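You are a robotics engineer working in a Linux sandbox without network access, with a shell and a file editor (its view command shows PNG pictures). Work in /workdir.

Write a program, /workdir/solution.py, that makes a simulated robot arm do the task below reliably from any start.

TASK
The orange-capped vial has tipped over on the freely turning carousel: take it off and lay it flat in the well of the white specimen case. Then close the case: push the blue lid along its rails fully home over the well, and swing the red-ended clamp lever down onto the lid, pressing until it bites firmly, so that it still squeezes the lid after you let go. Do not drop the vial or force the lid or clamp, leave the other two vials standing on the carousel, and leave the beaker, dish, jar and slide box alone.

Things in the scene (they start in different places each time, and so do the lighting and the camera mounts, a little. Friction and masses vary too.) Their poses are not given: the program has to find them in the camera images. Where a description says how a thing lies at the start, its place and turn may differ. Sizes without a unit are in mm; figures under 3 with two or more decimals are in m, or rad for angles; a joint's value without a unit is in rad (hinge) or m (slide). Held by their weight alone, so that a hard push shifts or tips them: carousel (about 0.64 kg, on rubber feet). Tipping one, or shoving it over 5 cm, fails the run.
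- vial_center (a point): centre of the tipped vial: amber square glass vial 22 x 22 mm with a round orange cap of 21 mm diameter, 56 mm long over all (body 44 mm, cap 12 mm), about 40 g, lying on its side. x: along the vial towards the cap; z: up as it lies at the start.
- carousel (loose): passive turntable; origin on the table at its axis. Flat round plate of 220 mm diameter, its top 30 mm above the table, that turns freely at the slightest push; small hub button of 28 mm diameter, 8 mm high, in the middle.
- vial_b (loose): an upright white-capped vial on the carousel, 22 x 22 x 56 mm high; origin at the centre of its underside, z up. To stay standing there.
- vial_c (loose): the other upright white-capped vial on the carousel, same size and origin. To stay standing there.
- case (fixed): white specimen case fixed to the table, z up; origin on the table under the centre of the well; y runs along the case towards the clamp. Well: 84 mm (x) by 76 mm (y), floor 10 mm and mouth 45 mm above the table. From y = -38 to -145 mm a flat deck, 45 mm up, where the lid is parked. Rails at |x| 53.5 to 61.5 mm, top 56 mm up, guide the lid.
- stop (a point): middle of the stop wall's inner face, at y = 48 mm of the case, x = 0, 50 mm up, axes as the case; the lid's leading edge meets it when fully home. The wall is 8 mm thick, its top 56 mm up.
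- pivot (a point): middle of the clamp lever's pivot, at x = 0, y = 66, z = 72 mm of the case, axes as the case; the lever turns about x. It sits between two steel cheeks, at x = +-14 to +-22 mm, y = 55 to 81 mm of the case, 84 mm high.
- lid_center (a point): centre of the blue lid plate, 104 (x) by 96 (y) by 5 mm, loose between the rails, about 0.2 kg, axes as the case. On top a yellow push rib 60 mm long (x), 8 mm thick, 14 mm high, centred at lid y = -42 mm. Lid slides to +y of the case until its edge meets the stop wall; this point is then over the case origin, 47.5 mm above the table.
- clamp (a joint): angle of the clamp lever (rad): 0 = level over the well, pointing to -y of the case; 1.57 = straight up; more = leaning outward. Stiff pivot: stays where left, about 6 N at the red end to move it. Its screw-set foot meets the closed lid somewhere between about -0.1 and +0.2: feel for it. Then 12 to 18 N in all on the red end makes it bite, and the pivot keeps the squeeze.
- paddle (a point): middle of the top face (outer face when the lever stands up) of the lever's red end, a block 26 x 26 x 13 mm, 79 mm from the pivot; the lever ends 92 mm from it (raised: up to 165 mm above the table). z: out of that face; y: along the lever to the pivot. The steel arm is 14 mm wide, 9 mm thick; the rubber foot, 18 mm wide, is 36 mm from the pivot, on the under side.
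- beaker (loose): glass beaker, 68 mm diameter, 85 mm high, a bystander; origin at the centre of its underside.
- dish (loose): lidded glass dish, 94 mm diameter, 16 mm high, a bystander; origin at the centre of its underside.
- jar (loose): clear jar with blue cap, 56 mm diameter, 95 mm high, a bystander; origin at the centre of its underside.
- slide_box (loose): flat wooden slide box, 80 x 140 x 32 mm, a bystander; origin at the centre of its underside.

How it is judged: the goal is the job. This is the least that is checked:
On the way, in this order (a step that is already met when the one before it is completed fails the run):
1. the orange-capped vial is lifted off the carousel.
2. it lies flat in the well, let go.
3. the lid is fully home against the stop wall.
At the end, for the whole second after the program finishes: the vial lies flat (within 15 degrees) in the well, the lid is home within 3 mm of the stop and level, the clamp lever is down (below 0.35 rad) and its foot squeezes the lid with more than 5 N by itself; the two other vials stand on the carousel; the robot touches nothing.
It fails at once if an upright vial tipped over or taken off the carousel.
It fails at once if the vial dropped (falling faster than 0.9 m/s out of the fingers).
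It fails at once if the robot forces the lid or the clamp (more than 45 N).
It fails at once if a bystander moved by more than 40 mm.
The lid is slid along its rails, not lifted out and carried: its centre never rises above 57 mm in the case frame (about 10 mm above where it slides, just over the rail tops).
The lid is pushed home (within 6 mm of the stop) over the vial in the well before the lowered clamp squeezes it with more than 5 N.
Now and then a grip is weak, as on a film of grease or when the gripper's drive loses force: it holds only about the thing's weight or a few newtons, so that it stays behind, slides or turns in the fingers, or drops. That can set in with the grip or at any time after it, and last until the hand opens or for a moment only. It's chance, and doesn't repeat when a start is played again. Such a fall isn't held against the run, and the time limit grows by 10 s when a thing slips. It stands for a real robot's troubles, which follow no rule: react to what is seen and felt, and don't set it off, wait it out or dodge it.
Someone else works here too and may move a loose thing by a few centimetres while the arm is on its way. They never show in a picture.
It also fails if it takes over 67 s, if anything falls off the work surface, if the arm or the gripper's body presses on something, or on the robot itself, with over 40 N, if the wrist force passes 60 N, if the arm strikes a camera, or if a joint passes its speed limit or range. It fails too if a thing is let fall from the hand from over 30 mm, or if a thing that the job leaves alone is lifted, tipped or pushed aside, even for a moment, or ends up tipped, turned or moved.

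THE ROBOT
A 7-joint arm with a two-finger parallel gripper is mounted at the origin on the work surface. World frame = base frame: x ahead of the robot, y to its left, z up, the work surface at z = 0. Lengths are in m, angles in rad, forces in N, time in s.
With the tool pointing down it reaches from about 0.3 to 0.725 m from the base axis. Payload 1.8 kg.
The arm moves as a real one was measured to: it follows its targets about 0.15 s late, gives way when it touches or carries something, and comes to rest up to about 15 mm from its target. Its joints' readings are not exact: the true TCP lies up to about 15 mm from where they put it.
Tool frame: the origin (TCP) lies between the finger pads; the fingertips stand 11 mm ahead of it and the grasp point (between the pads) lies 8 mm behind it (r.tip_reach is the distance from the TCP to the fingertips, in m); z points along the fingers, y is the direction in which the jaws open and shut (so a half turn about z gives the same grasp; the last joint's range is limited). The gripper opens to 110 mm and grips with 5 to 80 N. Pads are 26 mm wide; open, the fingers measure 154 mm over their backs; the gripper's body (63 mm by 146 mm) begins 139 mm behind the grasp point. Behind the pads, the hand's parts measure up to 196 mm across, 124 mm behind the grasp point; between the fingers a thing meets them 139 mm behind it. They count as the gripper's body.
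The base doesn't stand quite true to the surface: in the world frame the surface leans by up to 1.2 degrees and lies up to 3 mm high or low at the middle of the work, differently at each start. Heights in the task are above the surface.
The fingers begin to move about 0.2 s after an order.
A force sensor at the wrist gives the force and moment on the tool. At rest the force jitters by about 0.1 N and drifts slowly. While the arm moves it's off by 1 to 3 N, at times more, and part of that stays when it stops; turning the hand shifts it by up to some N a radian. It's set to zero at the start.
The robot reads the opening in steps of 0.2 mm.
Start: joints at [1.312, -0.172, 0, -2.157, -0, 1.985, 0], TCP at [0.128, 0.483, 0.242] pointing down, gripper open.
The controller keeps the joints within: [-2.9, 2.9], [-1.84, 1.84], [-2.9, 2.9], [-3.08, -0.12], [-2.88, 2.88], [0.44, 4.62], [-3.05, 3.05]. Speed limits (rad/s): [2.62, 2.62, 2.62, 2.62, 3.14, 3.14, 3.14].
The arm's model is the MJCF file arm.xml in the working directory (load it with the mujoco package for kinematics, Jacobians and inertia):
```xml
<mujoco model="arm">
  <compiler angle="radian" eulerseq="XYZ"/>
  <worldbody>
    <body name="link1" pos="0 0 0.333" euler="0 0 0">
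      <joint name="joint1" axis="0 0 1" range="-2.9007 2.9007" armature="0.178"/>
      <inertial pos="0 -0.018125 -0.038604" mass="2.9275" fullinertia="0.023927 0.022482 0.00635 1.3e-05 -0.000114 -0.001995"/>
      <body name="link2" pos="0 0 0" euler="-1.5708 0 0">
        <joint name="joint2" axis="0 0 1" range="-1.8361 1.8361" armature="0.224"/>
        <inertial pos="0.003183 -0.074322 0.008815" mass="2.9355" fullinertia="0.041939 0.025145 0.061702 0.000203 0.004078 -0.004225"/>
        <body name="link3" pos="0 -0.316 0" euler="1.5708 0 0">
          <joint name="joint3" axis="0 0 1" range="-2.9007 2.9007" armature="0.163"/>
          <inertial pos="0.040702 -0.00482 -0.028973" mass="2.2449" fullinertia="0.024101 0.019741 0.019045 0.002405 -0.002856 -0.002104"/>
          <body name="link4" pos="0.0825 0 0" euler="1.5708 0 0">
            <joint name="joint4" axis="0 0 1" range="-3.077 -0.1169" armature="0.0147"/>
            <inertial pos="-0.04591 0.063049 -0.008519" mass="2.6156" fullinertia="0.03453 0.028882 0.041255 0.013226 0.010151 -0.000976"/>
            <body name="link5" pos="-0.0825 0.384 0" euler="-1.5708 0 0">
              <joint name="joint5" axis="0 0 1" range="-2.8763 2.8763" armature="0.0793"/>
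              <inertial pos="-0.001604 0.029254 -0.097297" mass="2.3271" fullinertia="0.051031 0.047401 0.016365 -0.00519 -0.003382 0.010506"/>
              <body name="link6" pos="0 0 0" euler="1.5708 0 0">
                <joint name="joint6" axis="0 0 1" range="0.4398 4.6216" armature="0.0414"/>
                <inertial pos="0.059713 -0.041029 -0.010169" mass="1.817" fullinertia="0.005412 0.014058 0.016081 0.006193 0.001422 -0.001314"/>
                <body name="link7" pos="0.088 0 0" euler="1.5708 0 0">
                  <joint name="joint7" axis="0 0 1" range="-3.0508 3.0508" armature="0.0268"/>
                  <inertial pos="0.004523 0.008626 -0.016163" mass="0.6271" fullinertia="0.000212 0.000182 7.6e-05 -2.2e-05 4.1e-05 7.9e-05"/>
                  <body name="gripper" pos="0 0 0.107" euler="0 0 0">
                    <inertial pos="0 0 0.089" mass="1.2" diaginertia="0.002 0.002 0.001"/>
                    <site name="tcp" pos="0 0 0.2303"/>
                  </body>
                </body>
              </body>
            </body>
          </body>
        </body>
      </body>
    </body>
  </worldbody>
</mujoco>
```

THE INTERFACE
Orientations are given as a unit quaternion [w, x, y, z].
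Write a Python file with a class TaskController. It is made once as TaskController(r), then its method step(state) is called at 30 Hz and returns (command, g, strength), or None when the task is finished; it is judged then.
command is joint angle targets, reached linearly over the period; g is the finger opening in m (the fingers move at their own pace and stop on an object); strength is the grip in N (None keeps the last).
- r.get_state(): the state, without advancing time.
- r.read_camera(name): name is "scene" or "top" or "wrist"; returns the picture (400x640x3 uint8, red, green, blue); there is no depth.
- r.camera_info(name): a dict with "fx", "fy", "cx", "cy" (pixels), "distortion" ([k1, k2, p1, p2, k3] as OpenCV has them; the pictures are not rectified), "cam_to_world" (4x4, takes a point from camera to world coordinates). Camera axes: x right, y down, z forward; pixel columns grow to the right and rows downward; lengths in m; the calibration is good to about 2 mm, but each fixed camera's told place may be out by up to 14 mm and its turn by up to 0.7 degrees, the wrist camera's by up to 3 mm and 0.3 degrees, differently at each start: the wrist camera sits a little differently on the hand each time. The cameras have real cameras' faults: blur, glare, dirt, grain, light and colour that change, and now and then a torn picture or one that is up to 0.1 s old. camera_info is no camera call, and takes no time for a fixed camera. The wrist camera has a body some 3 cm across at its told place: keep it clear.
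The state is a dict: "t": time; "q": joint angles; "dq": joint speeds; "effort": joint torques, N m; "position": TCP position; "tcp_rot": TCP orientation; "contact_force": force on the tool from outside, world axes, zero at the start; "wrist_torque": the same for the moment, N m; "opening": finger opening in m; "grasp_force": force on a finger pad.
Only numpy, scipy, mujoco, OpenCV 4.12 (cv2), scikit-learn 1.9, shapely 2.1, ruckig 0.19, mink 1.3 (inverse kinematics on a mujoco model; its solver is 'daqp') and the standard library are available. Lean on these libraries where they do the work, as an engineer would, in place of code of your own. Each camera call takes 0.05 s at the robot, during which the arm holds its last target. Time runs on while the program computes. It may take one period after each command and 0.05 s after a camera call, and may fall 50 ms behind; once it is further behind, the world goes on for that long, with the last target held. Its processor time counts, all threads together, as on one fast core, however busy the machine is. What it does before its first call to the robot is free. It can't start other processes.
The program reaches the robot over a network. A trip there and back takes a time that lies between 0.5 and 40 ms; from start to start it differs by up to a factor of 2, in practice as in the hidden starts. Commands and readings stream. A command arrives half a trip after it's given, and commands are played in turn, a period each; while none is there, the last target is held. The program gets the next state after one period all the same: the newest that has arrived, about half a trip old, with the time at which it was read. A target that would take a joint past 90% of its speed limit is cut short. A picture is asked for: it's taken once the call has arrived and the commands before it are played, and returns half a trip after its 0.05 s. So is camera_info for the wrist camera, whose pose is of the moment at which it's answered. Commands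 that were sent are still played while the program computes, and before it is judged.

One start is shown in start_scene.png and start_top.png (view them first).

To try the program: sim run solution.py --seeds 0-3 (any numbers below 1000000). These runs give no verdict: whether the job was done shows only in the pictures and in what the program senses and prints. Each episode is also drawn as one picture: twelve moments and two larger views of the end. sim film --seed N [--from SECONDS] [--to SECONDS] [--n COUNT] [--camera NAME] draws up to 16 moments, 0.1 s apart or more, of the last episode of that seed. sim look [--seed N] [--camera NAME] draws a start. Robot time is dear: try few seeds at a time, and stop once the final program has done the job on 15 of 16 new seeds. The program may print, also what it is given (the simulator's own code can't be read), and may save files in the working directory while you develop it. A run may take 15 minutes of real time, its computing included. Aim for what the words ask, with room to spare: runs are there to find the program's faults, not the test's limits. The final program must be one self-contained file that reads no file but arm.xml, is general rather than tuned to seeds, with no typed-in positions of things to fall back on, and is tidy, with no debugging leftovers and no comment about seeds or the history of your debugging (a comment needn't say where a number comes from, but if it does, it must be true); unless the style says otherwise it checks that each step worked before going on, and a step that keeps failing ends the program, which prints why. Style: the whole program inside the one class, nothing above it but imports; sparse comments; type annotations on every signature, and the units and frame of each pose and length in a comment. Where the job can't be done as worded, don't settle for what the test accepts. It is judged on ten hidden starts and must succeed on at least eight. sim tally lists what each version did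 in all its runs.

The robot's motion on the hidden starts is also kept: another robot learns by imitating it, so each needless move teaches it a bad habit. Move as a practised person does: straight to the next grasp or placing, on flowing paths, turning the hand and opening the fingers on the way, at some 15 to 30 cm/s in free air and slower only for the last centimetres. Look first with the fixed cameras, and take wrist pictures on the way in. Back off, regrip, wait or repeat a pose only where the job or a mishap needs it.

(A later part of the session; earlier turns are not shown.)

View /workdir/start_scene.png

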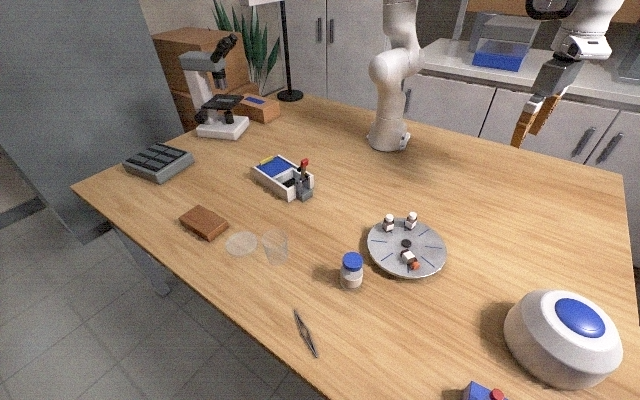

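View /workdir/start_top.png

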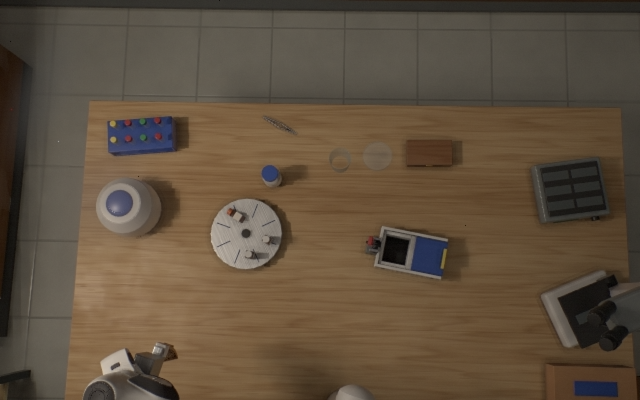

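```bash
cd /workdir && cat -n solution.py | sed -n 1,440p
```

```bash
cd /workdir && cat -n solution.py | sed -n 441,900p
```

```text
     1	from collections import deque
     2	from functools import lru_cache
     3	from itertools import product
     4	from typing import Any, Callable, Generator, Iterator, Optional, Sequence
     5	
     6	import cv2
     7	import mujoco
     8	import numpy as np
     9	from scipy.interpolate import BPoly, CubicSpline
    10	from scipy.optimize import least_squares
    11	from scipy.spatial.transform import Rotation
    12	
    13	
    14	class TaskController:
    15	    """Moves the tipped vial into the case, slides the lid home and clamps it.
    16	
    17	    Units are m, rad, s and N. A hand pose is [x, y, z, yaw] of the TCP in the world frame,
    18	    tool pointing down, yaw the heading of the tool's x axis (the camera's side). A frame is a
    19	    4x4 matrix taking a thing's own coordinates (m) to the world. A shot is a picture together
    20	    with its camera's calibration and a mask of the pixels that the hand does not hide.
    21	    """
    22	
    23	    DT = 1 / 30
    24	    LAG = 0.19  # s from calling for a pose to the arm being there
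    25	    FLAT, UP = (0, 1, 3), (2,)  # the hand pose's axes, timed as two groups
    26	    GRIP = 30.0  # N
    27	    PRESS = 15.0  # N on the clamp's red end
    28	
    29	    # The arm: true joint angles less their readings (rad), joint friction (N m), and the
    30	    # servo's stiffness in the joints (N m/rad) and at the flange (N/m, N m/rad).
    31	    JOINT_ZERO = np.radians([0, 0, 0, 0, 1.55, -0.5, 0.7])
    32	    FRICTION = np.array([1.2, 1.65, 0.37, 0.83, 0.8, 0.83, 0.5])
    33	    JOINT_STIFFNESS = np.diag([40.0, 30, 50, 25, 35, 25, 10])
    34	    FLANGE_STIFFNESS = np.diag([750.0, 750, 750, 15, 15, 15])
    35	
    36	    PAD = 0.013  # m, half a pad's width along the tool's x
    37	    VIAL = 0.022  # m, the vial's width
    38	    CLEARANCE = 0.0045  # m, fingertips above what the vial lies on
    39	    PLATE_RADIUS, PLATE_TOP = 0.11, 0.03  # m, carousel frame
    40	    FLOOR, MOUTH, LID_TOP, RIB_TOP, LEVER_TOP = 0.01, 0.045, 0.05, 0.064, 0.165  # m, case frame z
    41	    PIVOT = np.array([0.0, 0.066, 0.072])  # m, case frame
    42	
    43	    # Looks from above: boxes (x0, x1, y0, y1 in m of the thing's frame, (tint, lightness)),
    44	    # each painted over the last. A tint weighs one colour channel against another, times a gain.
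    45	    VIAL_TINT, CASE_TINT = (0, 1, 4.0), (2, 0, 2.0)
    46	    VIAL_LOOK = (
    47	        (-0.028, 0.016, -0.011, 0.011, (0.4, -0.8)),
    48	        (-0.0225, 0.002, -0.011, 0.011, (0.0, 0.0)),
    49	        (0.016, 0.028, -0.0105, 0.0105, (0.8, -0.4)),
    50	    )
    51	    CASE_LOOK = (
    52	        (-0.07, 0.07, -0.155, 0.065, (0.0, 0.0)),
    53	        (-0.0615, 0.0615, -0.146, 0.056, (0.5, 0.5)),
    54	        (-0.0535, 0.0535, -0.146, 0.048, (0.5, 0.0)),
    55	        (-0.052, 0.052, -0.142, -0.051, (1.6, -0.3)),
    56	        (-0.039, 0.039, -0.036, 0.036, (0.5, -1.4)),
    57	    )
    58	    VIAL_SEEN = 0.017  # m above its support: between the label's top and the cap's widest
    59	    TURNS = np.arange(24) * np.pi / 12
    60	
    61	    def __init__(self, r: Any) -> None:
    62	        cv2.setNumThreads(1)
    63	        self.r = r
    64	        self.model = mujoco.MjModel.from_xml_path("arm.xml")
    65	        self.data = mujoco.MjData(self.model)
    66	        self.script = self._run()
    67	        self.states: deque = deque(maxlen=12)
    68	        self.clock = 0.0
    69	        self.path: list = [None] * 4  # a curve in time for each axis of the hand pose
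    70	        self.sent: deque = deque(maxlen=20)  # rows of time and the hand pose called for
    71	        self.jaw = 0.11  # m, the opening ordered
    72	        self.servo = np.ones(4, bool)  # axes under position feedback; the others give way
    73	        self.trim, self.correction = np.zeros(4), np.zeros(4)  # hand pose offsets against sag
    74	        self.tare = np.zeros(3)
    75	        self.plate, self.case, self.vial = np.eye(4), np.eye(4), np.eye(4)  # frames, once seen
    76	        self.plate_heights: deque = deque(maxlen=4)  # m, world z of the plate's top
    77	        self.case_fits: deque = deque(maxlen=6)  # world [x, y, z, yaw] of the case, and their weights
    78	        self.lid: Optional[float] = None  # m, case frame y of the lid's centre
    79	        self.lever: Optional[float] = None  # the clamp's angle
    80	        self.overhang = 0.0  # m, tool frame x of the held vial's centre
    81	
    82	    def step(self, state: dict) -> Optional[tuple[np.ndarray, float, float]]:
    83	        self.states.append(state)
    84	        self.clock += self.DT
    85	        try:
    86	            next(self.script)
    87	        except StopIteration:
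    88	            return None
    89	        except RuntimeError as reason:
    90	            print(f"Stopped at {state['t']:.1f} s: {reason}.")
    91	            return None
    92	        return self._command(), self.jaw, self.GRIP
    93	
    94	    # ---- The job ----
    95	
    96	    def _run(self) -> Iterator[None]:
    97	        self._start()
    98	        self._survey()
    99	        for attempt in range(5):
   100	            if (yield from self._pick(attempt)) and (yield from self._carry()):
   101	                yield from self._set_down()
   102	                if (yield from self._leave_well()):
   103	                    break
   104	            yield from self._look_for_vial()
   105	            if self._vial_in_well():
   106	                break
   107	        else:
   108	            raise RuntimeError("the vial could not be brought into the well")
   109	        for _ in range(3):
   110	            yield from self._push_lid()
   111	            if (yield from self._go_behind_lever()):
   112	                break
   113	        else:
   114	            raise RuntimeError("the lid would not go home")
   115	        for attempt in range(3):
   116	            if attempt:
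   117	                yield from self._go_behind_lever()
   118	            if (yield from self._clamp()):
   119	                print("Done: the vial is in the well, the lid is home and the clamp is pressed down.")
   120	                return
   121	        raise RuntimeError("the clamp would not bite")
   122	
   123	    def _start(self) -> None:
   124	        state = self.states[-1]
   125	        self.q = state["q"] + self.JOINT_ZERO
   126	        self._hold(self.FLAT + self.UP, self._hand())
   127	        self.sent.append(np.r_[state["t"], self._hand()])
   128	        self.cameras = {name: self.r.camera_info(name) for name in ("wrist", "top")}
   129	        self.mount = np.linalg.inv(self._forward(state["q"])) @ self.cameras["wrist"]["cam_to_world"]
   130	
   131	    def _survey(self) -> None:
   132	        middle, reach = np.array([0.5, 0.0]), (0.25, 0.48)  # m, world xy: the area within the arm's reach
   133	        for _ in range(5):
   134	            shot = self._shoot("top")
   135	            plate_score, self.plate = self._match_plate(shot, middle, reach, self.PLATE_TOP)
   136	            _, self.vial = self._match(shot, self.VIAL_LOOK, self.VIAL_TINT, self.plate[:2, 3], (0.09, 0.09),
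   137	                                       self.PLATE_TOP + self.VIAL_SEEN, self.TURNS, 0.003)[0]
   138	            self.vial[2, 3] = self.PLATE_TOP + self.VIAL / 2
   139	            case_score, self.case = self._match_case(shot, middle, reach, self.TURNS, 0.007)
   140	            if plate_score > 0.5 and case_score > 0.45 and self._track_case(shot) and self._measure_lid(shot):
   141	                self._measure_lever(shot, 1.2)
   142	                self.case_fits.clear()
   143	                return
   144	        raise RuntimeError("the top camera does not show the carousel and the case")
   145	
   146	    def _pick(self, attempt: int) -> Generator[None, None, bool]:
   147	        first = attempt == 0
   148	        goal = self._grasp_pose((self._reference()[3] + self._at_case(0, 0, 0)[3]) / 2 if first else self._reference()[3])
   149	        short = 0.025 * first  # m; keeps a vial that is only roughly known ahead of the fingers
   150	        hover = goal + [-short * np.cos(goal[3]), -short * np.sin(goal[3]), 0.115, 0]
   151	        if not first:
   152	            hover[2] = self._reference()[2]
   153	        travel = self._aim(self.FLAT, hover)
   154	        self._aim(self.UP, hover, travel + 0.3)
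   155	        yield from self._wait(travel - 0.6)
   156	
   157	        descending, misses = False, 0
   158	        for _ in range(15):
   159	            seen = self._track_vial((yield from self._glance()))
   160	            misses = 0 if seen else misses + 1
   161	            last, goal = goal, self._grasp_pose(goal[3])
   162	            moved = np.hypot(*(goal - last)[:2]) > (0.015 if self._reference()[2] < goal[2] + 0.1 else 0.025)
   163	            if descending and (moved or misses > 1):
   164	                descending = False
   165	                yield from self._wait(self._aim(self.UP, hover) - 0.2)
   166	                self.jaw = 0.11
   167	            if misses > 4:
   168	                return False
   169	            if not seen:
   170	                yield from self._wait(0 if descending else 0.2)
   171	                continue
   172	            self._retarget(self.FLAT, goal)
   173	            if descending:
   174	                self._retarget(self.UP, goal, self._left(self.FLAT) + 0.3)
   175	                if self._reference()[2] < goal[2] + 0.06:
   176	                    return (yield from self._grasp(goal))
   177	            elif self._left(self.FLAT) < 0.5:
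   178	                descending, self.jaw = True, 0.044 if attempt < 2 else 0.034
   179	                self._aim(self.UP, goal, 0.8 + 4 * (self._reference()[2] - goal[2]))
   180	            yield from self._wait(0.22)
   181	        return False
   182	
   183	    def _grasp_pose(self, near_yaw: float) -> np.ndarray:
   184	        """Hand pose astride the vial, by the half turn nearest near_yaw that the wrist can reach."""
   185	        yaw = near_yaw + (self._yaw(self.vial) - near_yaw + np.pi / 2) % np.pi - np.pi / 2
   186	        wrist = np.arctan2(self.vial[1, 3], self.vial[0, 3]) - yaw
   187	        if abs(wrist) > 2.85:
   188	            yaw += np.pi * np.sign(wrist)
   189	        x, y, z = self._apply(self.vial, [-0.002, 0, -self.VIAL / 2])
   190	        return np.array([x, y, z + self.CLEARANCE + self.r.tip_reach, yaw])
   191	
   192	    def _grasp(self, goal: np.ndarray) -> Generator[None, None, bool]:
   193	        self._zero_force()
   194	        if (yield from self._wait(self._left(self.UP) - 0.05, lambda: self._force()[2] > 6)):
   195	            if self._hand()[2] > goal[2] + 0.008:
   196	                self._hold(self.UP, self._hand())
   197	                return False
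   198	            self._hold(self.UP, self._hand() + 0.002)
   199	        self.jaw = 0.0
   200	        yield from self._wait(0.9, lambda: self.states[-1]["grasp_force"] > 0.5 * self.GRIP)
   201	        hand = self._hand()
   202	        self.overhang = (self.vial[:2, 3] - hand[:2]) @ [np.cos(hand[3]), np.sin(hand[3])]
   203	        return self._holding()
   204	
   205	    def _rest_pose(self) -> np.ndarray:
   206	        """Hand pose with the held vial lying in the middle of the well."""
   207	        return self._at_case(0, self.overhang, self.FLOOR + self.CLEARANCE)
   208	
   209	    def _carry(self) -> Generator[None, None, bool]:
   210	        """Arcs over the lever and starts down into the well; False if the vial is lost."""
   211	        self._aim(self.UP, self._at_case(0, 0, self.LEVER_TOP + 0.022), 1.15)
   212	        clear = self.vial[2, 3] + (0.13 if self._near_lever(self.vial[:3, 3]) else 0.04)  # m, world z
   213	        yield from self._wait(1.15, lambda: self._lost() or self._reference()[2] > clear)
   214	        if self._lost():
   215	            return False
   216	        travel = self._aim(self.FLAT, self._rest_pose())
   217	        if (yield from self._wait(travel - 0.85, self._lost)):
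   218	            return False
   219	
   220	        fits, descending = 0, False
   221	        for _ in range(10):
   222	            shot = yield from self._glance()
   223	            if self._track_case(shot, search=not fits):
   224	                fits += 1
   225	                self._measure_lid(shot)
   226	                self._retarget(self.FLAT, self._rest_pose())
   227	                if descending or fits > 1 and self._left(self.FLAT) < 0.52:
   228	                    span = max(self._left(self.UP), 0.6) if descending else 1.4
   229	                    self._aim(self.UP, self._rest_pose() + 0.002, span, (0, 0, -0.03, 0), pace=False)
   230	                    if descending and self._left(self.UP) < 0.9:
   231	                        return True
   232	                    descending = True
   233	            if (yield from self._wait(0.25, self._lost)):
   234	                return False
   235	        raise RuntimeError("the wrist camera does not find the case")
   236	
   237	    def _set_down(self) -> Iterator[None]:
   238	        """Lowers the vial until the floor bears it, and lets go."""
   239	        floor = self._rest_pose()[2]
   240	        self._zero_force()
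   241	        yield from self._wait(self._left(self.UP), lambda: self._force()[2] > 6 or self._lost())
   242	        for shift in (0.009, -0.009, None):  # m, case frame y: tried if the vial has shifted and meets the rim
   243	            while self._force()[2] < 3 and self._reference()[2] > floor - 0.015 and not self._lost():
   244	                self._creep(self.UP, np.full(4, -0.03))
   245	                yield
   246	            self._hold(self.UP, self._hand() + 0.001)
   247	            if self._hand()[2] < floor + 0.027 or self._lost():
   248	                break
   249	            if shift is None:
   250	                raise RuntimeError("the vial does not pass the well's mouth")
   251	            yield from self._wait(self._aim(self.UP, self._hand() + 0.01) + self.LAG)
   252	            yield from self._wait(self._aim(self.FLAT, self._at_case(0, self.overhang + shift, 0)) + self.LAG)
   253	            self._zero_force()
   254	        self.jaw = 0.034
   255	        yield from self._wait(0.8, lambda: self.states[-1]["opening"] > 0.026)
   256	
   257	    def _behind_rib(self) -> np.ndarray:
   258	        """Hand pose from which the lid is pushed."""
   259	        return self._at_case(0, self.lid - 0.046 - self.PAD - 0.01, self.LID_TOP + 0.002)
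   260	
   261	    def _leave_well(self) -> Generator[None, None, bool]:
   262	        """Rises towards the lid, with a look between the fingers; True if the vial lies in the well."""
   263	        over = self._at_case(0, 0, self.RIB_TOP + 0.016)
   264	        self._aim(self.UP, over, 0.7)
   265	        yield from self._wait(0.7, lambda: self._reference()[2] > over[2] - 0.04)
   266	        self.jaw = 0.066
   267	        self._aim(self.FLAT, self._behind_rib(), 1.25)
   268	        yield from self._wait(0.38)
   269	        for _ in range(3):
   270	            shot = yield from self._glance()
   271	            self._track_case(shot)
   272	            if self._find_vial(shot, self.case[:2, 3], 0.021, tries=2) and self._vial_in_well():
   273	                return True
   274	        return False
   275	
   276	    def _look_for_vial(self) -> Iterator[None]:
   277	        """Stops, opens and finds the vial again, moving only if the hand hides it."""
   278	        spot = self._reference() + 0.15 * self._reference(1)  # hand pose
   279	        self._aim(self.FLAT, spot, 0.4)
   280	        near_case = np.linalg.norm(spot[:2] - self.case[:2, 3]) < 0.2 and self._support(spot[:2]) != self._plate_top()
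   281	        safe = self._at_case(0, 0, self.LEVER_TOP + 0.022)[2]  # m, world z
   282	        spot[2] = max(spot[2], safe if near_case else self._plate_top() + 0.11)
   283	        travel = self._aim(self.UP, spot)
   284	        self.jaw = 0.034
   285	        yield from self._wait(travel, lambda: self._reference()[2] > self._plate_top() + 0.08)
   286	        self.jaw = 0.08
   287	        yield from self._wait(max(self._left(self.UP), 0.6))
   288	        ahead = np.array([np.cos(spot[3]), np.sin(spot[3])])
   289	        for shift in (0, -0.13, 0.1):  # m along the tool's x
   290	            view = spot[:2] + shift * ahead
   291	            if shift:
   292	                view *= np.clip(np.linalg.norm(view), 0.33, 0.7) / np.linalg.norm(view)
   293	                yield from self._wait(self._aim(self.UP, np.full(4, safe)) - 0.3)
   294	                yield from self._wait(self._aim(self.FLAT, np.r_[view, 0, spot[3]]) + 0.1)
   295	            for reach in (0.07, 0.25):
   296	                if self._find_vial((yield from self._glance()), view, reach, tries=6):
   297	                    return
   298	        raise RuntimeError("the vial is not to be seen lying anywhere")
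   299	
   300	    def _push_lid(self) -> Iterator[None]:
   301	        def resistance() -> float:
   302	            return float(-self._force() @ self.case[:3, 1])
   303	
   304	        self.jaw = 0.034
   305	        self._retarget(self.FLAT, self._behind_rib())
   306	        yield from self._wait(self._left(self.FLAT) - 0.22)
   307	        yield from self._wait(self._aim(self.UP, self._behind_rib(), 0.5) - 0.12)
   308	
   309	        self._zero_force()
   310	        home = -0.046 - self.PAD  # m, case frame y of the TCP with the lid at the stop
   311	        goal, creep = self._at_case(0, home + 0.003, self.LID_TOP + 0.002), np.r_[0.045 * self.case[:3, 1], 0]
   312	        travel = self._aim(self.FLAT, goal, 0.55 - 5 * self.lid, creep)
   313	        if not (yield from self._wait(travel - self.DT, lambda: resistance() > 15)):
   314	            self._zero_force()
   315	        self.servo[:2] = False
   316	        while resistance() < 5 and self._in_case(self._reference())[1] < home + 0.045:
   317	            self._creep((0, 1), creep)
   318	            yield
   319	        self._aim((0, 1), self._hand() - np.r_[0.006 * self.case[:3, 1], 0], 0.3)
   320	        yield from self._wait(0.1)
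   321	
   322	    def _lever_pose(self, angle: float) -> np.ndarray:
   323	        """Hand pose with the fingertips' leading edge on the red end of a lever at this angle."""
   324	        radius, face = 0.08, 0.007  # m along the lever from the pivot, and out to the red face
   325	        y = self.PIVOT[1] - radius * np.cos(angle) + face * np.sin(angle)
   326	        z = self.PIVOT[2] + radius * np.sin(angle) + face * np.cos(angle)
   327	        return self._at_case(0, y + self.PAD, z)
   328	
   329	    def _swing_start(self) -> float:
   330	        """A lever angle safely beyond the lever's own, or beyond any if it was not seen."""
   331	        return 2.45 if self.lever is None else self.lever + 0.27
   332	
   333	    def _go_behind_lever(self) -> Generator[None, None, bool]:
   334	        """Arcs over the lever to its outer side; False if the lid is seen not to be home."""
   335	        rise = 0.093 * np.sin(np.clip(self._swing_start(), 0.4, np.pi / 2))
   336	        top = self._at_case(0, 0, self.PIVOT[2] + rise + 0.018)
   337	        self._aim(self.UP, top)
   338	        yield from self._wait(1.0, lambda: self._reference()[2] > top[2] - 0.075)
   339	        self.jaw = 0.006
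   340	        self.servo[:] = True
   341	        travel = self._aim(self.FLAT, self._lever_pose(self._swing_start()), 1.1)
   342	        yield from self._wait(travel - 0.33)
   343	        self._aim(self.UP, self._lever_pose(self._swing_start()), 0.7)
   344	        yield from self._wait(0.22)
   345	        for _ in range(3):
   346	            shot = yield from self._glance()
   347	            # The white stop wall bleeds over the lid's edge: a lid at home reads 2 to 4 mm short.
   348	            if self._track_case(shot, open_well=False) and self._measure_lid(shot) and self.lid > -0.0055:
   349	                if self.lever is None:
   350	                    self._measure_lever(shot, 1.2)
   351	                yield from self._wait(self._left(self.UP) - 0.12)
   352	                return True
   353	        yield from self._wait(self._aim(self.UP, top))
   354	        return False
   355	
   356	    def _clamp(self) -> Generator[None, None, bool]:
   357	        """Swings the lever down and presses it; True if it was felt to bite and is seen to stay."""
   358	        self._zero_force()
   359	        first = self._swing_start()
   360	        last = min(0.25, first - 0.1)
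   361	        ramp = np.linspace(0, 1, 100)
   362	        progress = np.cumsum(0.15 + np.sin(0.93 * np.pi * ramp))
   363	        shares = np.linspace(0, 1, 12)[1:]
   364	        span = 0.5 + 0.65 * (first - last)
   365	        self._follow(span * np.interp(shares, progress / progress[-1], ramp),
   366	                     np.array([self._lever_pose(first + share * (last - first)) for share in shares]))
   367	        yield from self._wait(span - self.DT, lambda: np.linalg.norm(self._force()) > self.PRESS)
   368	
   369	        self.servo[:3] = False
   370	        self._aim(self.FLAT, self._lever_pose(0.08), 0.5)
   371	        lowest, highest = self._lever_pose(-0.25)[2], self._lever_pose(0.3)[2]  # m, world z
   372	        held = 0
   373	        for _ in range(120):
   374	            force = self._force()[2]
   375	            held = held + 1 if force > self.PRESS - 1 else 0
   376	            if held > 4 or self._hand()[2] < lowest:
   377	                break
   378	            self._creep(self.UP, np.full(4, np.clip(0.004 * (force - self.PRESS - 0.5), -0.04, 0.02)))
   379	            yield
   380	        bit = held > 4 and lowest < self._hand()[2] < highest
   381	
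   382	        away = self._at_case(0, 0.035, 0.125)
   383	        away[2] = max(away[2], self._hand()[2] + 0.02)
   384	        travel = self._aim(self.UP, away, 0.8)
   385	        yield from self._wait(0.3)
   386	        self._aim((0, 1), away if bit else self._reference(), travel - 0.25)
   387	        yield from self._wait(travel - 0.15)
   388	        for _ in range(3):
   389	            if self._measure_lever((yield from self._glance()), -0.2):
   390	                return bit and self.lever < 0.6
   391	        return bit
   392	
   393	    # ---- Touch ----
   394	
   395	    def _holding(self) -> bool:
   396	        return abs(self.states[-1]["opening"] - self.VIAL) < 0.006
   397	
   398	    def _lost(self) -> bool:
   399	        return self.states[-1]["opening"] < self.VIAL - 0.008
   400	
   401	    def _zero_force(self) -> None:
   402	        self.tare = np.mean([state["contact_force"] for state in list(self.states)[-8:]], 0)
   403	
   404	    def _force(self) -> np.ndarray:
   405	        """Force on the tool (N, world axes) since the last zeroing."""
   406	        return (self.states[-1]["contact_force"] + self.states[-2]["contact_force"]) / 2 - self.tare
   407	
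   408	    # ---- Motion ----
   409	
   410	    def _reference(self, order: int = 0) -> np.ndarray:
   411	        """The hand pose now called for, or a time derivative of it."""
   412	        return np.array([
   413	            0.0 if order and self.clock > curve.x[-1] else float(curve(min(self.clock, curve.x[-1]), order))
   414	            for curve in self.path
   415	        ])
   416	
   417	    def _left(self, axes: Sequence[int]) -> float:
   418	        return max(0.0, *(self.path[i].x[-1] - self.clock for i in axes))
   419	
   420	    def _hold(self, axes: Sequence[int], pose: np.ndarray) -> None:
   421	        for i in axes:
   422	            self.path[i] = BPoly([[pose[i]]], [self.clock - 1, self.clock - 1e-6])
   423	
   424	    def _creep(self, axes: Sequence[int], velocity: np.ndarray) -> None:
   425	        self._hold(axes, self._reference() + velocity * self.DT)
   426	
   427	    def _duration(self, axes: Sequence[int], change: np.ndarray) -> float:
   428	        """Time (s) for an unhurried change of the hand pose along these axes."""
   429	        change = change * np.isin(range(4), axes)
   430	        distance, turn = np.linalg.norm(change[:3]), abs(change[3])
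   431	        return max(0.3, distance / 0.19, 2.6 * np.sqrt(distance), turn / 1.2, 0.9 * np.sqrt(turn))
   432	
   433	    def _aim(self, axes: Sequence[int], goal: np.ndarray, span: float = 0.0,
   434	             end_velocity: Sequence[float] = (0, 0, 0, 0), pace: bool = True) -> float:
   435	        """Bends these axes from their present motion to a hand pose; returns the time it takes."""
   436	        now = [self._reference(order) for order in range(3)]
   437	        if pace:
   438	            span = max(span, self._duration(axes, goal - now[0]))
   439	        for i in axes:
   440	            ends = [[value[i] for value in now], [goal[i], end_velocity[i], 0.0]]
```

```text
   441	            self.path[i] = BPoly.from_derivatives([self.clock, self.clock + span], ends)
   442	        return span
   443	
   444	    def _retarget(self, axes: Sequence[int], goal: np.ndarray, span: float = 0.0) -> None:
   445	        """Shifts the end of the move under way, keeping its arrival time where the shift allows."""
   446	        shift = goal - [float(curve(curve.x[-1])) for curve in self.path]
   447	        self._aim(axes, goal, max(span, self._left(axes), self._duration(axes, shift)), pace=False)
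   448	
   449	    def _follow(self, times: np.ndarray, poses: np.ndarray) -> None:
   450	        """Runs on through hand poses at these times (s from now)."""
   451	        knots, velocity = np.vstack([self._reference(), poses]), self._reference(1)
   452	        self.path = [
   453	            CubicSpline(self.clock + np.r_[0, times], knots[:, i], bc_type=((1, velocity[i]), "natural"))
   454	            for i in range(4)
   455	        ]
   456	
   457	    def _wait(self, span: float, until: Optional[Callable[[], bool]] = None) -> Generator[None, None, bool]:
   458	        """Lets the motion run for span s; True if the condition cut that short."""
   459	        end = self.clock + span
   460	        while self.clock < end:
   461	            if until and until():
   462	                return True
   463	            yield
   464	        return False
   465	
   466	    def _command(self) -> np.ndarray:
   467	        """Joint targets for the pose called for, corrected for sag and joint friction."""
   468	        now, reference, past = self.states[-1]["t"], self._reference(), np.array(self.sent)
   469	        velocity = (reference - past[-1, 1:]) / max(now - past[-1, 0], self.DT)
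   470	        self.sent.append(np.r_[now, reference])
   471	        error = [np.interp(now - self.LAG, past[:, 0], axis) for axis in past[:, 1:].T] - self._hand()
   472	        error[3] = (error[3] + np.pi) % (2 * np.pi) - np.pi
   473	        bound = np.array([0.025, 0.025, 0.025, 0.1])
   474	        speed = np.linalg.norm(reference[:3] - past[max(len(past) - 7, 0), 1:4]) / self.LAG
   475	        rate = 0.7 + 2.3 / (1 + (speed / 0.05) ** 2)  # 1/s; at speed the error is mostly lag
   476	        self.trim = np.clip(self.trim + rate * self.DT * error * self.servo, -bound, bound)
   477	        self.correction = np.where(self.servo, self.trim + 0.4 * np.clip(error, -bound, bound), self.correction)
   478	        target = reference + self.correction
   479	
   480	        turn = Rotation.from_euler("xz", [np.pi, target[3]]).as_matrix()
   481	        jacobian = np.zeros((6, 7))
   482	        free = [0, 1, 3, 4, 5, 6]  # the third joint stays put, which keeps the elbow up
   483	        for _ in range(3):
   484	            tool = self._forward(self.q)
   485	            mujoco.mj_comPos(self.model, self.data)
   486	            mujoco.mj_jacSite(self.model, self.data, jacobian[:3], jacobian[3:], 0)
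   487	            miss = np.r_[target[:3] - tool[:3, 3], Rotation.from_matrix(turn @ tool[:3, :3].T).as_rotvec()]
   488	            self.q[free] += np.clip(np.linalg.solve(jacobian[:, free], miss), -0.15, 0.15)
   489	            self.q = np.clip(self.q, self.model.jnt_range[:, 0] + 0.08, self.model.jnt_range[:, 1] - 0.08)
   490	
   491	        rates = np.zeros(7)
   492	        rates[free] = np.linalg.solve(jacobian[:, free], np.r_[velocity[:3], 0, 0, velocity[3]])
   493	        mujoco.mj_jacBody(self.model, self.data, jacobian[:3], jacobian[3:], self.model.body("gripper").id)
   494	        stiffness = jacobian.T @ self.FLANGE_STIFFNESS @ jacobian + self.JOINT_STIFFNESS
   495	        return self.q - self.JOINT_ZERO + np.linalg.solve(stiffness, self.FRICTION * np.tanh(rates / 0.02))
   496	
   497	    # ---- Frames ----
   498	
   499	    def _frame(self, position: Sequence[float], yaw: float) -> np.ndarray:
   500	        c, s, (x, y, z) = np.cos(yaw), np.sin(yaw), position
   501	        return np.array([[c, -s, 0, x], [s, c, 0, y], [0, 0, 1, z], [0, 0, 0, 1]])
   502	
   503	    def _apply(self, frame: np.ndarray, points: Any) -> np.ndarray:
   504	        return np.asarray(points) @ frame[:3, :3].T + frame[:3, 3]
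   505	
   506	    def _yaw(self, frame: np.ndarray) -> float:
   507	        return float(np.arctan2(frame[1, 0], frame[0, 0]))
   508	
   509	    def _forward(self, q: np.ndarray) -> np.ndarray:
   510	        """The tool's frame for these joint angles."""
   511	        self.data.qpos[:] = q
   512	        mujoco.mj_kinematics(self.model, self.data)
   513	        frame = np.eye(4)
   514	        frame[:3, :3], frame[:3, 3] = self.data.site_xmat[0].reshape(3, 3), self.data.site_xpos[0]
   515	        return frame
   516	
   517	    def _tool(self, t: float) -> np.ndarray:
   518	        """The tool's frame at a recent time."""
   519	        times, q = [state["t"] for state in self.states], np.array([state["q"] for state in self.states])
   520	        return self._forward([np.interp(t, times, joint) for joint in q.T] + self.JOINT_ZERO)
   521	
   522	    def _hand(self) -> np.ndarray:
   523	        """The hand pose as last read."""
   524	        tool = self._forward(self.states[-1]["q"] + self.JOINT_ZERO)
   525	        return np.r_[tool[:3, 3], self._yaw(tool)]
   526	
   527	    def _at_case(self, x: float, y: float, z: float) -> np.ndarray:
   528	        """Hand pose with the fingertips at a point of the case frame, camera to the deck's side."""
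   529	        return np.r_[self._apply(self.case, [x, y, z + self.r.tip_reach]), self._yaw(self.case) - np.pi / 2]
   530	
   531	    def _in_case(self, point: np.ndarray) -> np.ndarray:
   532	        """A world point in the case frame."""
   533	        return self._apply(np.linalg.inv(self.case), point[:3])
   534	
   535	    def _near_lever(self, point: np.ndarray) -> bool:
   536	        """Whether a world point is so near the lever that a carry from it must rise first."""
   537	        return bool(np.linalg.norm((self._in_case(point) - self.PIVOT)[:2]) < 0.1)
   538	
   539	    def _plate_top(self) -> float:
   540	        """World z (m) of the carousel's plate."""
   541	        return float(np.median(self.plate_heights or [self.plate[2, 3]]))
   542	
   543	    def _support(self, xy: np.ndarray) -> float:
   544	        """World z (m) of what a vial at this world xy lies on."""
   545	        if np.linalg.norm(xy - self.plate[:2, 3]) < self.PLATE_RADIUS:
   546	            return self._plate_top()
   547	        x, y, _ = self._in_case(np.r_[xy, 0])
   548	        if abs(x) < 0.042 and abs(y) < 0.038:
   549	            return self.case[2, 3] + self.FLOOR
   550	        if abs(x) < 0.0615 and -0.15 < y < 0.056:
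   551	            return self.case[2, 3] + self.LID_TOP
   552	        return self._plate_top() - self.PLATE_TOP
   553	
   554	    def _vial_in_well(self) -> bool:
   555	        return bool((abs(self._in_case(self.vial[:3, 3])[:2]) < 0.032).all())
   556	
   557	    # ---- Pictures ----
   558	
   559	    def _glance(self) -> Generator[None, None, dict]:
   560	        """A wrist shot on the move; the path skips ahead on both sides to bridge the camera's pause."""
   561	        self.clock += 0.035
   562	        yield
   563	        shot = self._shoot("wrist")
   564	        self.clock += 0.02
   565	        return shot
   566	
   567	    def _shoot(self, name: str) -> dict:
   568	        image = self.r.read_camera(name)
   569	        state = self.r.get_state()
   570	        self.states.append(state)
   571	        self.sent.append(np.r_[state["t"] - 1e-3, self.sent[-1][1:]])
   572	        shot = dict(self.cameras[name], image=image.astype(np.float32), free=np.ones(image.shape[:2], np.uint8))
   573	        taken = state["t"] - 0.056
   574	        tool = self._tool(taken)
   575	        shot["velocity"] = (tool - self._tool(taken - 0.05))[:3, 3] / 0.05  # of the hand, m/s, world
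   576	        if name == "wrist":
   577	            shot["cam_to_world"] = tool @ self.mount
   578	            gap = state["opening"] / 2
   579	            # Outlines of the fingers and of a held vial, with a margin: m, tool frame.
   580	            profile = ((-0.002, 0.013), (0.005, 0.013), (-0.002, -0.13), (0.06, -0.13))
   581	            solids = [[(x, side * (gap + y), z) for x in (-0.017, 0.017) for y, z in profile] for side in (1, -1)]
   582	            if self.jaw == 0:
   583	                solids.append(list(product((-0.036, 0.036), (-0.014, 0.014), (-0.03, 0.012))))
   584	            for solid in solids:
   585	                outline = self._project(shot, self._apply(tool, solid)).round().astype(np.int32)
   586	                cv2.fillConvexPoly(shot["free"], cv2.convexHull(outline), 0)
   587	            shot["free"][278:] = 0  # rows behind the gripper's body
   588	        return shot
   589	
   590	    def _project(self, shot: dict, points: np.ndarray) -> np.ndarray:
   591	        """World points to pixels."""
   592	        local = (points - shot["cam_to_world"][:3, 3]) @ shot["cam_to_world"][:3, :3]
   593	        flat = local[..., :2] / np.maximum(local[..., 2:], 1e-3)
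   594	        r2 = (flat**2).sum(-1, keepdims=True)
   595	        k1, k2 = shot["distortion"][:2]
   596	        return flat * (1 + r2 * (k1 + r2 * k2)) * [shot["fx"], shot["fy"]] + [shot["cx"], shot["cy"]]
   597	
   598	    def _sample(self, shot: dict, pixels: np.ndarray) -> tuple[np.ndarray, np.ndarray]:
   599	        """Colours at a 2D array of pixels, and which of them are in view."""
   600	        pixels = pixels.astype(np.float32)
   601	        return (cv2.remap(shot["image"], pixels, None, cv2.INTER_LINEAR, borderMode=cv2.BORDER_REPLICATE),
   602	                cv2.remap(shot["free"], pixels, None, cv2.INTER_NEAREST) > 0)
   603	
   604	    def _tint(self, colours: np.ndarray, more: int, less: int) -> np.ndarray:
   605	        """How much one colour channel outweighs another, from -1 to 1."""
   606	        return (colours[..., more] - colours[..., less]) / (colours[..., more] + colours[..., less] + 20)
   607	
   608	    def _plan_view(self, shot: dict, centre: np.ndarray, half: Sequence[float], z: float, cell: float,
   609	                   tint: tuple[int, int, float]) -> np.ndarray:
   610	        """Tint and lightness, less their medians, on a level grid (m, world); zero where hidden."""
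   611	        x, y = np.meshgrid(*(cell * np.arange(-round(h / cell), round(h / cell) + 1) for h in half))
   612	        grid = np.dstack([x + centre[0], y + centre[1], np.full_like(x, z)])
   613	        colours, free = self._sample(shot, self._project(shot, grid))
   614	        view = np.dstack([tint[2] * self._tint(colours, *tint[:2]), np.log(colours.sum(2) + 30)])
   615	        return (view - np.median(view[free], 0)) * free[..., None] if free.any() else view * 0
   616	
   617	    @lru_cache(maxsize=400)
   618	    def _stencil(self, look: tuple, yaw: float, cell: float) -> tuple[np.ndarray, ...]:
   619	        """A look's correlation kernel, its inside and rim weights, and its middle (m, world axes)."""
   620	        corners = np.array([box[:4] for box in look]).reshape(-1, 2, 2)
   621	        low, high = corners[:, :, 0].min(0), corners[:, :, 1].max(0)
   622	        turn = self._frame((0, 0, 0), yaw)[:2, :2]
   623	        size = int((np.linalg.norm(high - low) / 2 + 0.005) / cell) + 1
   624	        grid = np.dstack(np.meshgrid(*[cell * np.arange(-size, size + 1)] * 2)) @ turn + (low + high) / 2
   625	        x, y = grid[..., 0], grid[..., 1]
   626	        paint, depth = np.zeros(grid.shape), np.full(x.shape, -1.0)
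   627	        for x0, x1, y0, y1, value in look:
   628	            inset = np.minimum(np.minimum(x - x0, x1 - x), np.minimum(y - y0, y1 - y))
   629	            share = np.where(depth < -cell / 2, inset > -cell / 2, np.clip(inset / cell + 0.5, 0, 1))
   630	            paint += share[..., None] * (value - paint)
   631	            depth = np.maximum(depth, inset)
   632	        inside, rim = np.clip(depth / cell + 0.5, 0, 1), (depth < -0.002) & (depth > -0.008)
   633	        inside, rim = inside / inside.sum(), rim / rim.sum()
   634	        paint -= (paint * inside[..., None]).sum((0, 1))
   635	        kernel = paint * inside[..., None]
   636	        kernel /= np.sqrt((kernel * paint).sum())
   637	        return np.float32(kernel), np.float32(inside), np.float32(rim), turn @ (low + high) / 2
   638	
   639	    def _match(self, shot: dict, look: tuple, tint: tuple[int, int, float], centre: np.ndarray,
   640	               reach: Sequence[float], z: float, yaws: np.ndarray, cell: float) -> list[tuple[float, np.ndarray]]:
   641	        """For each yaw, a look's best correlation and frame on a level plane (m, world); best first.
   642	
   643	        The surroundings may have any colour, but count against a match the more uneven they are.
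   644	        """
   645	        stencils = [self._stencil(look, round(float(yaw), 3), cell) for yaw in yaws]
   646	        view = self._plan_view(shot, centre, np.add(reach, len(stencils[0][0]) // 2 * cell), z, cell, tint)
   647	        planes, squares = cv2.split(view), (view**2).sum(2)
   648	        found = []
   649	        for kernel, inside, rim, middle in stencils:
   650	            variance = 0.03 + cv2.matchTemplate(squares, inside + rim, cv2.TM_CCORR)
   651	            for weight, plane in product((inside, rim), planes):
   652	                variance -= cv2.matchTemplate(plane, weight, cv2.TM_CCORR) ** 2
   653	            score, offset = self._peak(cv2.matchTemplate(view, kernel, cv2.TM_CCORR) / np.sqrt(variance))
   654	            found.append((score, centre + cell * offset - middle))
   655	        matches = []
   656	        for i, (score, xy) in enumerate(found):
   657	            yaw = yaws[i]
   658	            if 0 < i < len(found) - 1 and score > max(found[i - 1][0], found[i + 1][0]):
   659	                before, after = found[i - 1][0], found[i + 1][0]
   660	                yaw += (yaws[1] - yaws[0]) * (after - before) / (2 * (2 * score - before - after))
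   661	            matches.append((score, self._frame([*xy, z], yaw)))
   662	        return sorted(matches, key=lambda match: -match[0])
   663	
   664	    def _peak(self, scores: np.ndarray) -> tuple[float, np.ndarray]:
   665	        """The highest score, and its (column, row) from the middle."""
   666	        _, score, _, spot = cv2.minMaxLoc(scores)
   667	        return score, spot - (np.array(scores.shape[::-1]) - 1) / 2
   668	
   669	    def _fit_edges(self, shot: dict, frame: np.ndarray, points: np.ndarray, normals: np.ndarray,
   670	                   feature: Callable[[np.ndarray], np.ndarray], spread: Sequence[float],
   671	                   reaches: Sequence[float]) -> tuple[int, np.ndarray]:
   672	        """Moves a frame until its edge points lie where the feature rises along their normals.
   673	
   674	        Points are in m of the frame, spread is its prior error (x, y, z, yaw) and reaches are
   675	        the search lengths in pixels. Returns the count of points that agree, and the frame.
   676	        """
   677	        def moved(change: np.ndarray) -> np.ndarray:
   678	            return frame @ self._frame(change[:3] * spread[:3], change[3] * spread[3])
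   679	
   680	        def pixels(change: np.ndarray, where: np.ndarray) -> np.ndarray:
   681	            return self._project(shot, self._apply(moved(change), where))
   682	
   683	        def misfit(change: np.ndarray) -> np.ndarray:
   684	            return np.r_[((pixels(change, points[good]) - edge) * across[good]).sum(1) / 0.6, change]
   685	
   686	        best = np.zeros(4)
   687	        for reach in reaches:
   688	            at = pixels(best, points)
   689	            across = pixels(best, points + 1e-3 * normals) - at
   690	            across /= np.linalg.norm(across, axis=1, keepdims=True)
   691	            steps = np.arange(-reach - 1, reach + 1.01, 0.25)
   692	            colours, free = self._sample(shot, at[:, None] + steps[:, None] * across[:, None])
   693	            profile = cv2.GaussianBlur(feature(colours), (7, 3), 0)
   694	            shown = free[:, 8:] & free[:, :-8]
   695	            rise = (profile[:, 8:] - profile[:, :-8]) * shown
   696	            peak = rise.argmax(1)
   697	            inner = cv2.erode(np.uint8(shown), np.ones((1, 3)), borderValue=0)[np.arange(len(peak)), peak] > 0
   698	            good = inner & free[:, len(steps) // 2] & (rise.max(1) > 0.03)
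   699	            if good.sum() < 15:
   700	                return 0, frame
   701	            edge = (at + steps[4:-4][peak, None] * across)[good]
   702	            fit = least_squares(misfit, best, loss="cauchy" if reach < 4 else "soft_l1", max_nfev=6, xtol=1e-2)
   703	            best = fit.x
   704	        return int((abs(fit.fun[:-4]) < 1.3).sum()), moved(best)
   705	
   706	    # ---- The things in the pictures ----
   707	
   708	    def _match_plate(self, shot: dict, centre: np.ndarray, reach: Sequence[float],
   709	                     z: float) -> tuple[float, np.ndarray]:
   710	        """The grey disc on the wood, by vote of the pixels in view; the frame is on its top."""
   711	        cell, size = 0.004, 33  # m, and cells to the stencil's edge
   712	        view = self._plan_view(shot, centre, np.add(reach, size * cell), z, cell, self.CASE_TINT)
   713	        blue, shown = view[..., 0], view.any(2)
   714	        wood, grey = np.percentile(blue[shown], (20, 97)) if shown.any() else (0, 0)
   715	        votes = np.float32(np.clip(4 * (blue - (wood + grey) / 2) / (grey - wood + 1e-3), -1, 1) * shown)
   716	        radius = cell * np.hypot(*np.mgrid[-size:size + 1, -size:size + 1])
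   717	        disc = np.float32(np.where(radius < self.PLATE_RADIUS, 1, -1) * (radius < size * cell))
   718	        score, offset = self._peak(cv2.matchTemplate(votes, disc / abs(disc).sum(), cv2.TM_CCORR))
   719	        return score, self._frame([*(centre + cell * offset), z], 0.0)
   720	
   721	    def _track_plate(self, shot: dict) -> None:
   722	        score, frame = self._match_plate(shot, self.plate[:2, 3], (0.08, 0.08), self._plate_top())
   723	        angles = np.linspace(0, 2 * np.pi, 90, endpoint=False)
   724	        outward = np.c_[np.cos(angles), np.sin(angles), 0 * angles]
   725	        count, frame = self._fit_edges(shot, frame, self.PLATE_RADIUS * outward, -outward,
   726	                                       lambda colours: self._tint(colours, 2, 0), (0.01, 0.01, 0.02, 0.0), (6, 2.5))
   727	        if score < 0.25 or count < 45:
   728	            return
   729	        if self.plate_heights:  # an old picture shows the plate displaced along the hand's travel
   730	            velocity = shot["velocity"]
   731	            age = np.clip((frame - self.plate)[:3, 3] @ velocity / (velocity @ velocity + 1e-4), 0, 0.11)
   732	            for pose in (frame, shot["cam_to_world"]):
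   733	                pose[:3, 3] -= age * velocity * (age > 0.04)
   734	        self.vial[:2, 3] += (frame - self.plate)[:2, 3]
   735	        if not self.plate_heights:  # the top camera is out by about as much at the case
   736	            self.case[:2, 3] += (frame - self.plate)[:2, 3]
   737	        self.plate = frame
   738	        self.plate_heights.append(frame[2, 3])
   739	        if not self.case_fits:
   740	            self.case[2, 3] = self._plate_top() - self.PLATE_TOP
   741	        shot["cam_to_world"][2, 3] += self._plate_top() - frame[2, 3]
   742	
   743	    def _match_case(self, shot: dict, centre: np.ndarray, reach: Sequence[float], yaws: np.ndarray,
   744	                    cell: float) -> tuple[float, np.ndarray]:
   745	        table = self._plate_top() - self.PLATE_TOP  # m, world z
   746	        score, frame = self._match(shot, self.CASE_LOOK, self.CASE_TINT, centre, reach, table + self.LID_TOP, yaws, cell)[0]
   747	        frame[2, 3] = table
   748	        return score, frame
   749	
   750	    def _track_case(self, shot: dict, search: bool = False, open_well: bool = True) -> bool:
   751	        """Fits the case, averages the fits in favour of those from a slow hand, and aligns the shot."""
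   752	        frame = self.case
   753	        if search:
   754	            middle = self._apply(frame, [0, -0.045, 0])[:2]
   755	            _, frame = self._match_case(shot, middle, (0.06, 0.06), np.array([self._yaw(frame)]), 0.003)
   756	        eye = self._apply(np.linalg.inv(frame), shot["cam_to_world"][:3, 3])
   757	        bold, faint = [], []  # edges: ends (x, y), height, and the way to the whiter side; m, case frame
   758	        for s in (1, -1):
   759	            bold.append(((s * 0.0615, -0.14), (s * 0.0615, 0.052), 0.056, (-s, 0)))
   760	            bold.append(((s * 0.055, -0.145), (s * 0.06, -0.145), 0.056, (0, 1)))
   761	            faint.append(((s * 0.0535, -0.14), (s * 0.0535, 0.044), 0.056, (s, 0)))
   762	            faint.append(((s * 0.027, 0.048), (s * 0.05, 0.048), 0.056, (0, 1)))
   763	            if eye[1] < 0.065:
   764	                bold.append(((s * 0.027, 0.056), (s * 0.058, 0.056), 0.056, (0, -1)))
   765	            if open_well:  # the black floor ends at a wall's foot, or behind its top
   766	                z = [self.FLOOR if s * eye[i] < half else self.MOUTH for i, half in enumerate((0.042, 0.038))]
   767	                bold.append(((s * 0.042, -0.03), (s * 0.042, 0.03), z[0], (s, 0)))
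   768	                bold += [((side * 0.014, s * 0.038), (side * 0.036, s * 0.038), z[1], (0, s)) for side in (1, -1)]
   769	        _, frame = self._fit_edges(shot, frame, *self._along(bold), lambda colours: np.log(colours.min(2) + 10),
   770	                                   (0.015, 0.015, 0.008, 0.06), (8, 4))
   771	        count, frame = self._fit_edges(shot, frame, *self._along(bold + faint),
   772	                                       lambda colours: colours.min(2) / (np.percentile(colours.min(2), 90) + 1),
   773	                                       (0.005, 0.005, 0.01, 0.04), (2.5, 2))
   774	        if count < 90:
   775	            return False
   776	        speeds = np.full(4, np.linalg.norm(shot["velocity"][:2]))
   777	        speeds[2] = np.linalg.norm(shot["velocity"])
   778	        self.case_fits.append((np.r_[frame[:3, 3], self._yaw(frame)], 1 / (0.04**2 + speeds**2) ** 2))
   779	        poses, weights = zip(*self.case_fits)
   780	        pose = np.average(poses, 0, weights)
   781	        self.case = self._frame(pose[:3], pose[3])
   782	        shot["cam_to_world"] = self.case @ np.linalg.inv(frame) @ shot["cam_to_world"]
   783	        return True
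   784	
   785	    def _along(self, edges: list) -> tuple[np.ndarray, np.ndarray]:
   786	        """Points and normals along straight level edges."""
   787	        rows = np.array([
   788	            (*xy, z, *normal, 0) for start, end, z, normal in edges
   789	            for xy in np.linspace(start, end, int(np.linalg.norm(np.subtract(end, start)) / 0.003) + 1)
   790	        ])
   791	        return rows[:, :3], rows[:, 3:]
   792	
   793	    def _track_vial(self, shot: dict) -> bool:
   794	        on_plate = np.linalg.norm((self.vial - self.plate)[:2, 3]) < self.PLATE_RADIUS
   795	        if on_plate:
   796	            self._track_plate(shot)
   797	            if not self.plate_heights:
   798	                return False
   799	        return (self._find_vial(shot, self.vial[:2, 3], 0.045)
   800	                or self._find_vial(shot, (self.plate if on_plate else self.vial)[:2, 3], 0.1, tries=3))
   801	
   802	    def _find_vial(self, shot: dict, centre: np.ndarray, reach: float, tries: int = 1) -> bool:
   803	        """Sets the vial's frame if it is seen lying within reach (m) of a world xy."""
   804	        eye, caps = shot["cam_to_world"][:3, 3], []
   805	        for _, rough in self._match(shot, self.VIAL_LOOK, self.VIAL_TINT, centre, (reach, reach),
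   806	                                    self._support(centre) + self.VIAL_SEEN, self.TURNS, 0.003):
   807	            cap = self._apply(rough, [0.022, 0, 0])
   808	            # Shadows can mimic a body, so only the best heading through each cap counts.
   809	            if len(caps) == tries or any(np.linalg.norm(cap - other) < 0.02 for other in caps):
   810	                continue
   811	            if self._is_red_end(eye, cap):
   812	                continue
   813	            caps.append(cap)
   814	            z = self._support(rough[:2, 3]) + self.VIAL_SEEN
   815	            spot = eye + (rough[:3, 3] - eye) * (z - eye[2]) / (rough[2, 3] - eye[2])
   816	            score, frame = self._match(shot, self.VIAL_LOOK, self.VIAL_TINT, spot[:2], (0.0056, 0.0056), z,
   817	                                       0.1 * (round(self._yaw(rough) / 0.1) + np.arange(-2, 3)), 0.0014)[0]
   818	            if score > 0.42 and self._looks_like_vial(shot, frame):
   819	                frame[2, 3] += self.VIAL / 2 - self.VIAL_SEEN
   820	                self.vial = frame
   821	                return True
   822	        return False
   823	
   824	    def _is_red_end(self, eye: np.ndarray, point: np.ndarray) -> bool:
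   825	        """Whether the line of sight between two world points meets the raised lever's red end."""
   826	        angles = np.arange(1.4, 2.1, 0.1) if self.lever is None else np.array([self.lever])
   827	        ends = self._apply(self.case, self.PIVOT + 0.079 * np.c_[0 * angles, -np.cos(angles), np.sin(angles)])
   828	        sight = (point - eye) / np.linalg.norm(point - eye)
   829	        return bool(np.linalg.norm(np.cross(ends - eye, sight), axis=1).min() < 0.026)
   830	
   831	    def _looks_like_vial(self, shot: dict, frame: np.ndarray) -> bool:
   832	        """An orange cap that stands out, a dark shoulder and a light label, in a row."""
   833	        # Cap, shoulder, label, and three spots around the cap: m, vial frame.
   834	        spots = np.array([(0.021, 0), (0.008, 0), (-0.01, 0), (0.022, 0.017), (0.022, -0.017), (0.035, 0)])
   835	        patches = np.c_[spots, np.zeros(6)][:, None] + np.linspace(-0.003, 0.003, 5)[:, None] * [0, 1, 0]
   836	        colours, free = self._sample(shot, self._project(shot, self._apply(frame, patches)))
   837	        red, light = self._tint(colours.mean(1), 0, 1), colours.mean(1).sum(1)
   838	        orange = red[0] > red[2] + 0.06 and red[0] > np.median(red[3:]) + 0.035
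   839	        return bool(free[:3].all() and orange and light[1] < 0.8 * light[2])
   840	
   841	    def _measure_lid(self, shot: dict) -> bool:
   842	        """Finds the lid along the rails from its two ends beside the rib."""
   843	        x, y = np.meshgrid(np.r_[-0.047:-0.036:0.002, 0.037:0.048:0.002], np.arange(-0.175, 0.06, 0.0005))  # m, case frame
   844	        points = self._apply(self.case, np.dstack([x, y, np.full_like(x, self.LID_TOP)]))
   845	        colours, free = self._sample(shot, self._project(shot, points))
   846	        blue = self._tint(colours, 2, 0).mean(1)
   847	        rise = (blue[12:] - blue[:-12]) * (free[12:] & free[:-12]).all(1)
   848	        length = 192  # samples along the lid
   849	        fit = np.minimum(rise[:-length], 0.3) - np.maximum(rise[length:], -0.3)
   850	        if fit.max() < 0.1:
   851	            return False
   852	        weights = (abs(np.arange(len(fit)) - fit.argmax()) < 14) * np.maximum(fit - fit.max() / 2, 0)
   853	        self.lid = float(np.average(y[6:-6 - length, 0], weights=weights)) + 0.048
   854	        return True
   855	
   856	    def _measure_lever(self, shot: dict, lowest: float) -> bool:
   857	        """Finds the lever's angle, from lowest up, by where its red end shows."""
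   858	        angles = np.arange(lowest, 2.4, 0.02)[:, None]
   859	        x, along = (grid.ravel() for grid in np.mgrid[-0.01:0.011:0.004, 0.068:0.091:0.004])  # m, on the lever
   860	        block = self.PIVOT + np.dstack([x + 0 * angles, -along * np.cos(angles), along * np.sin(angles)])
   861	        colours, free = self._sample(shot, self._project(shot, self._apply(self.case, block)))
   862	        red = self._tint(colours, 0, 1).mean(1)
   863	        red = (red - np.percentile(red, 30)) * free.all(1)
   864	        if red.max() < 0.13:
   865	            return False
   866	        self.lever = float(np.mean(angles[red > 0.8 * red.max()]))
   867	        return True
```

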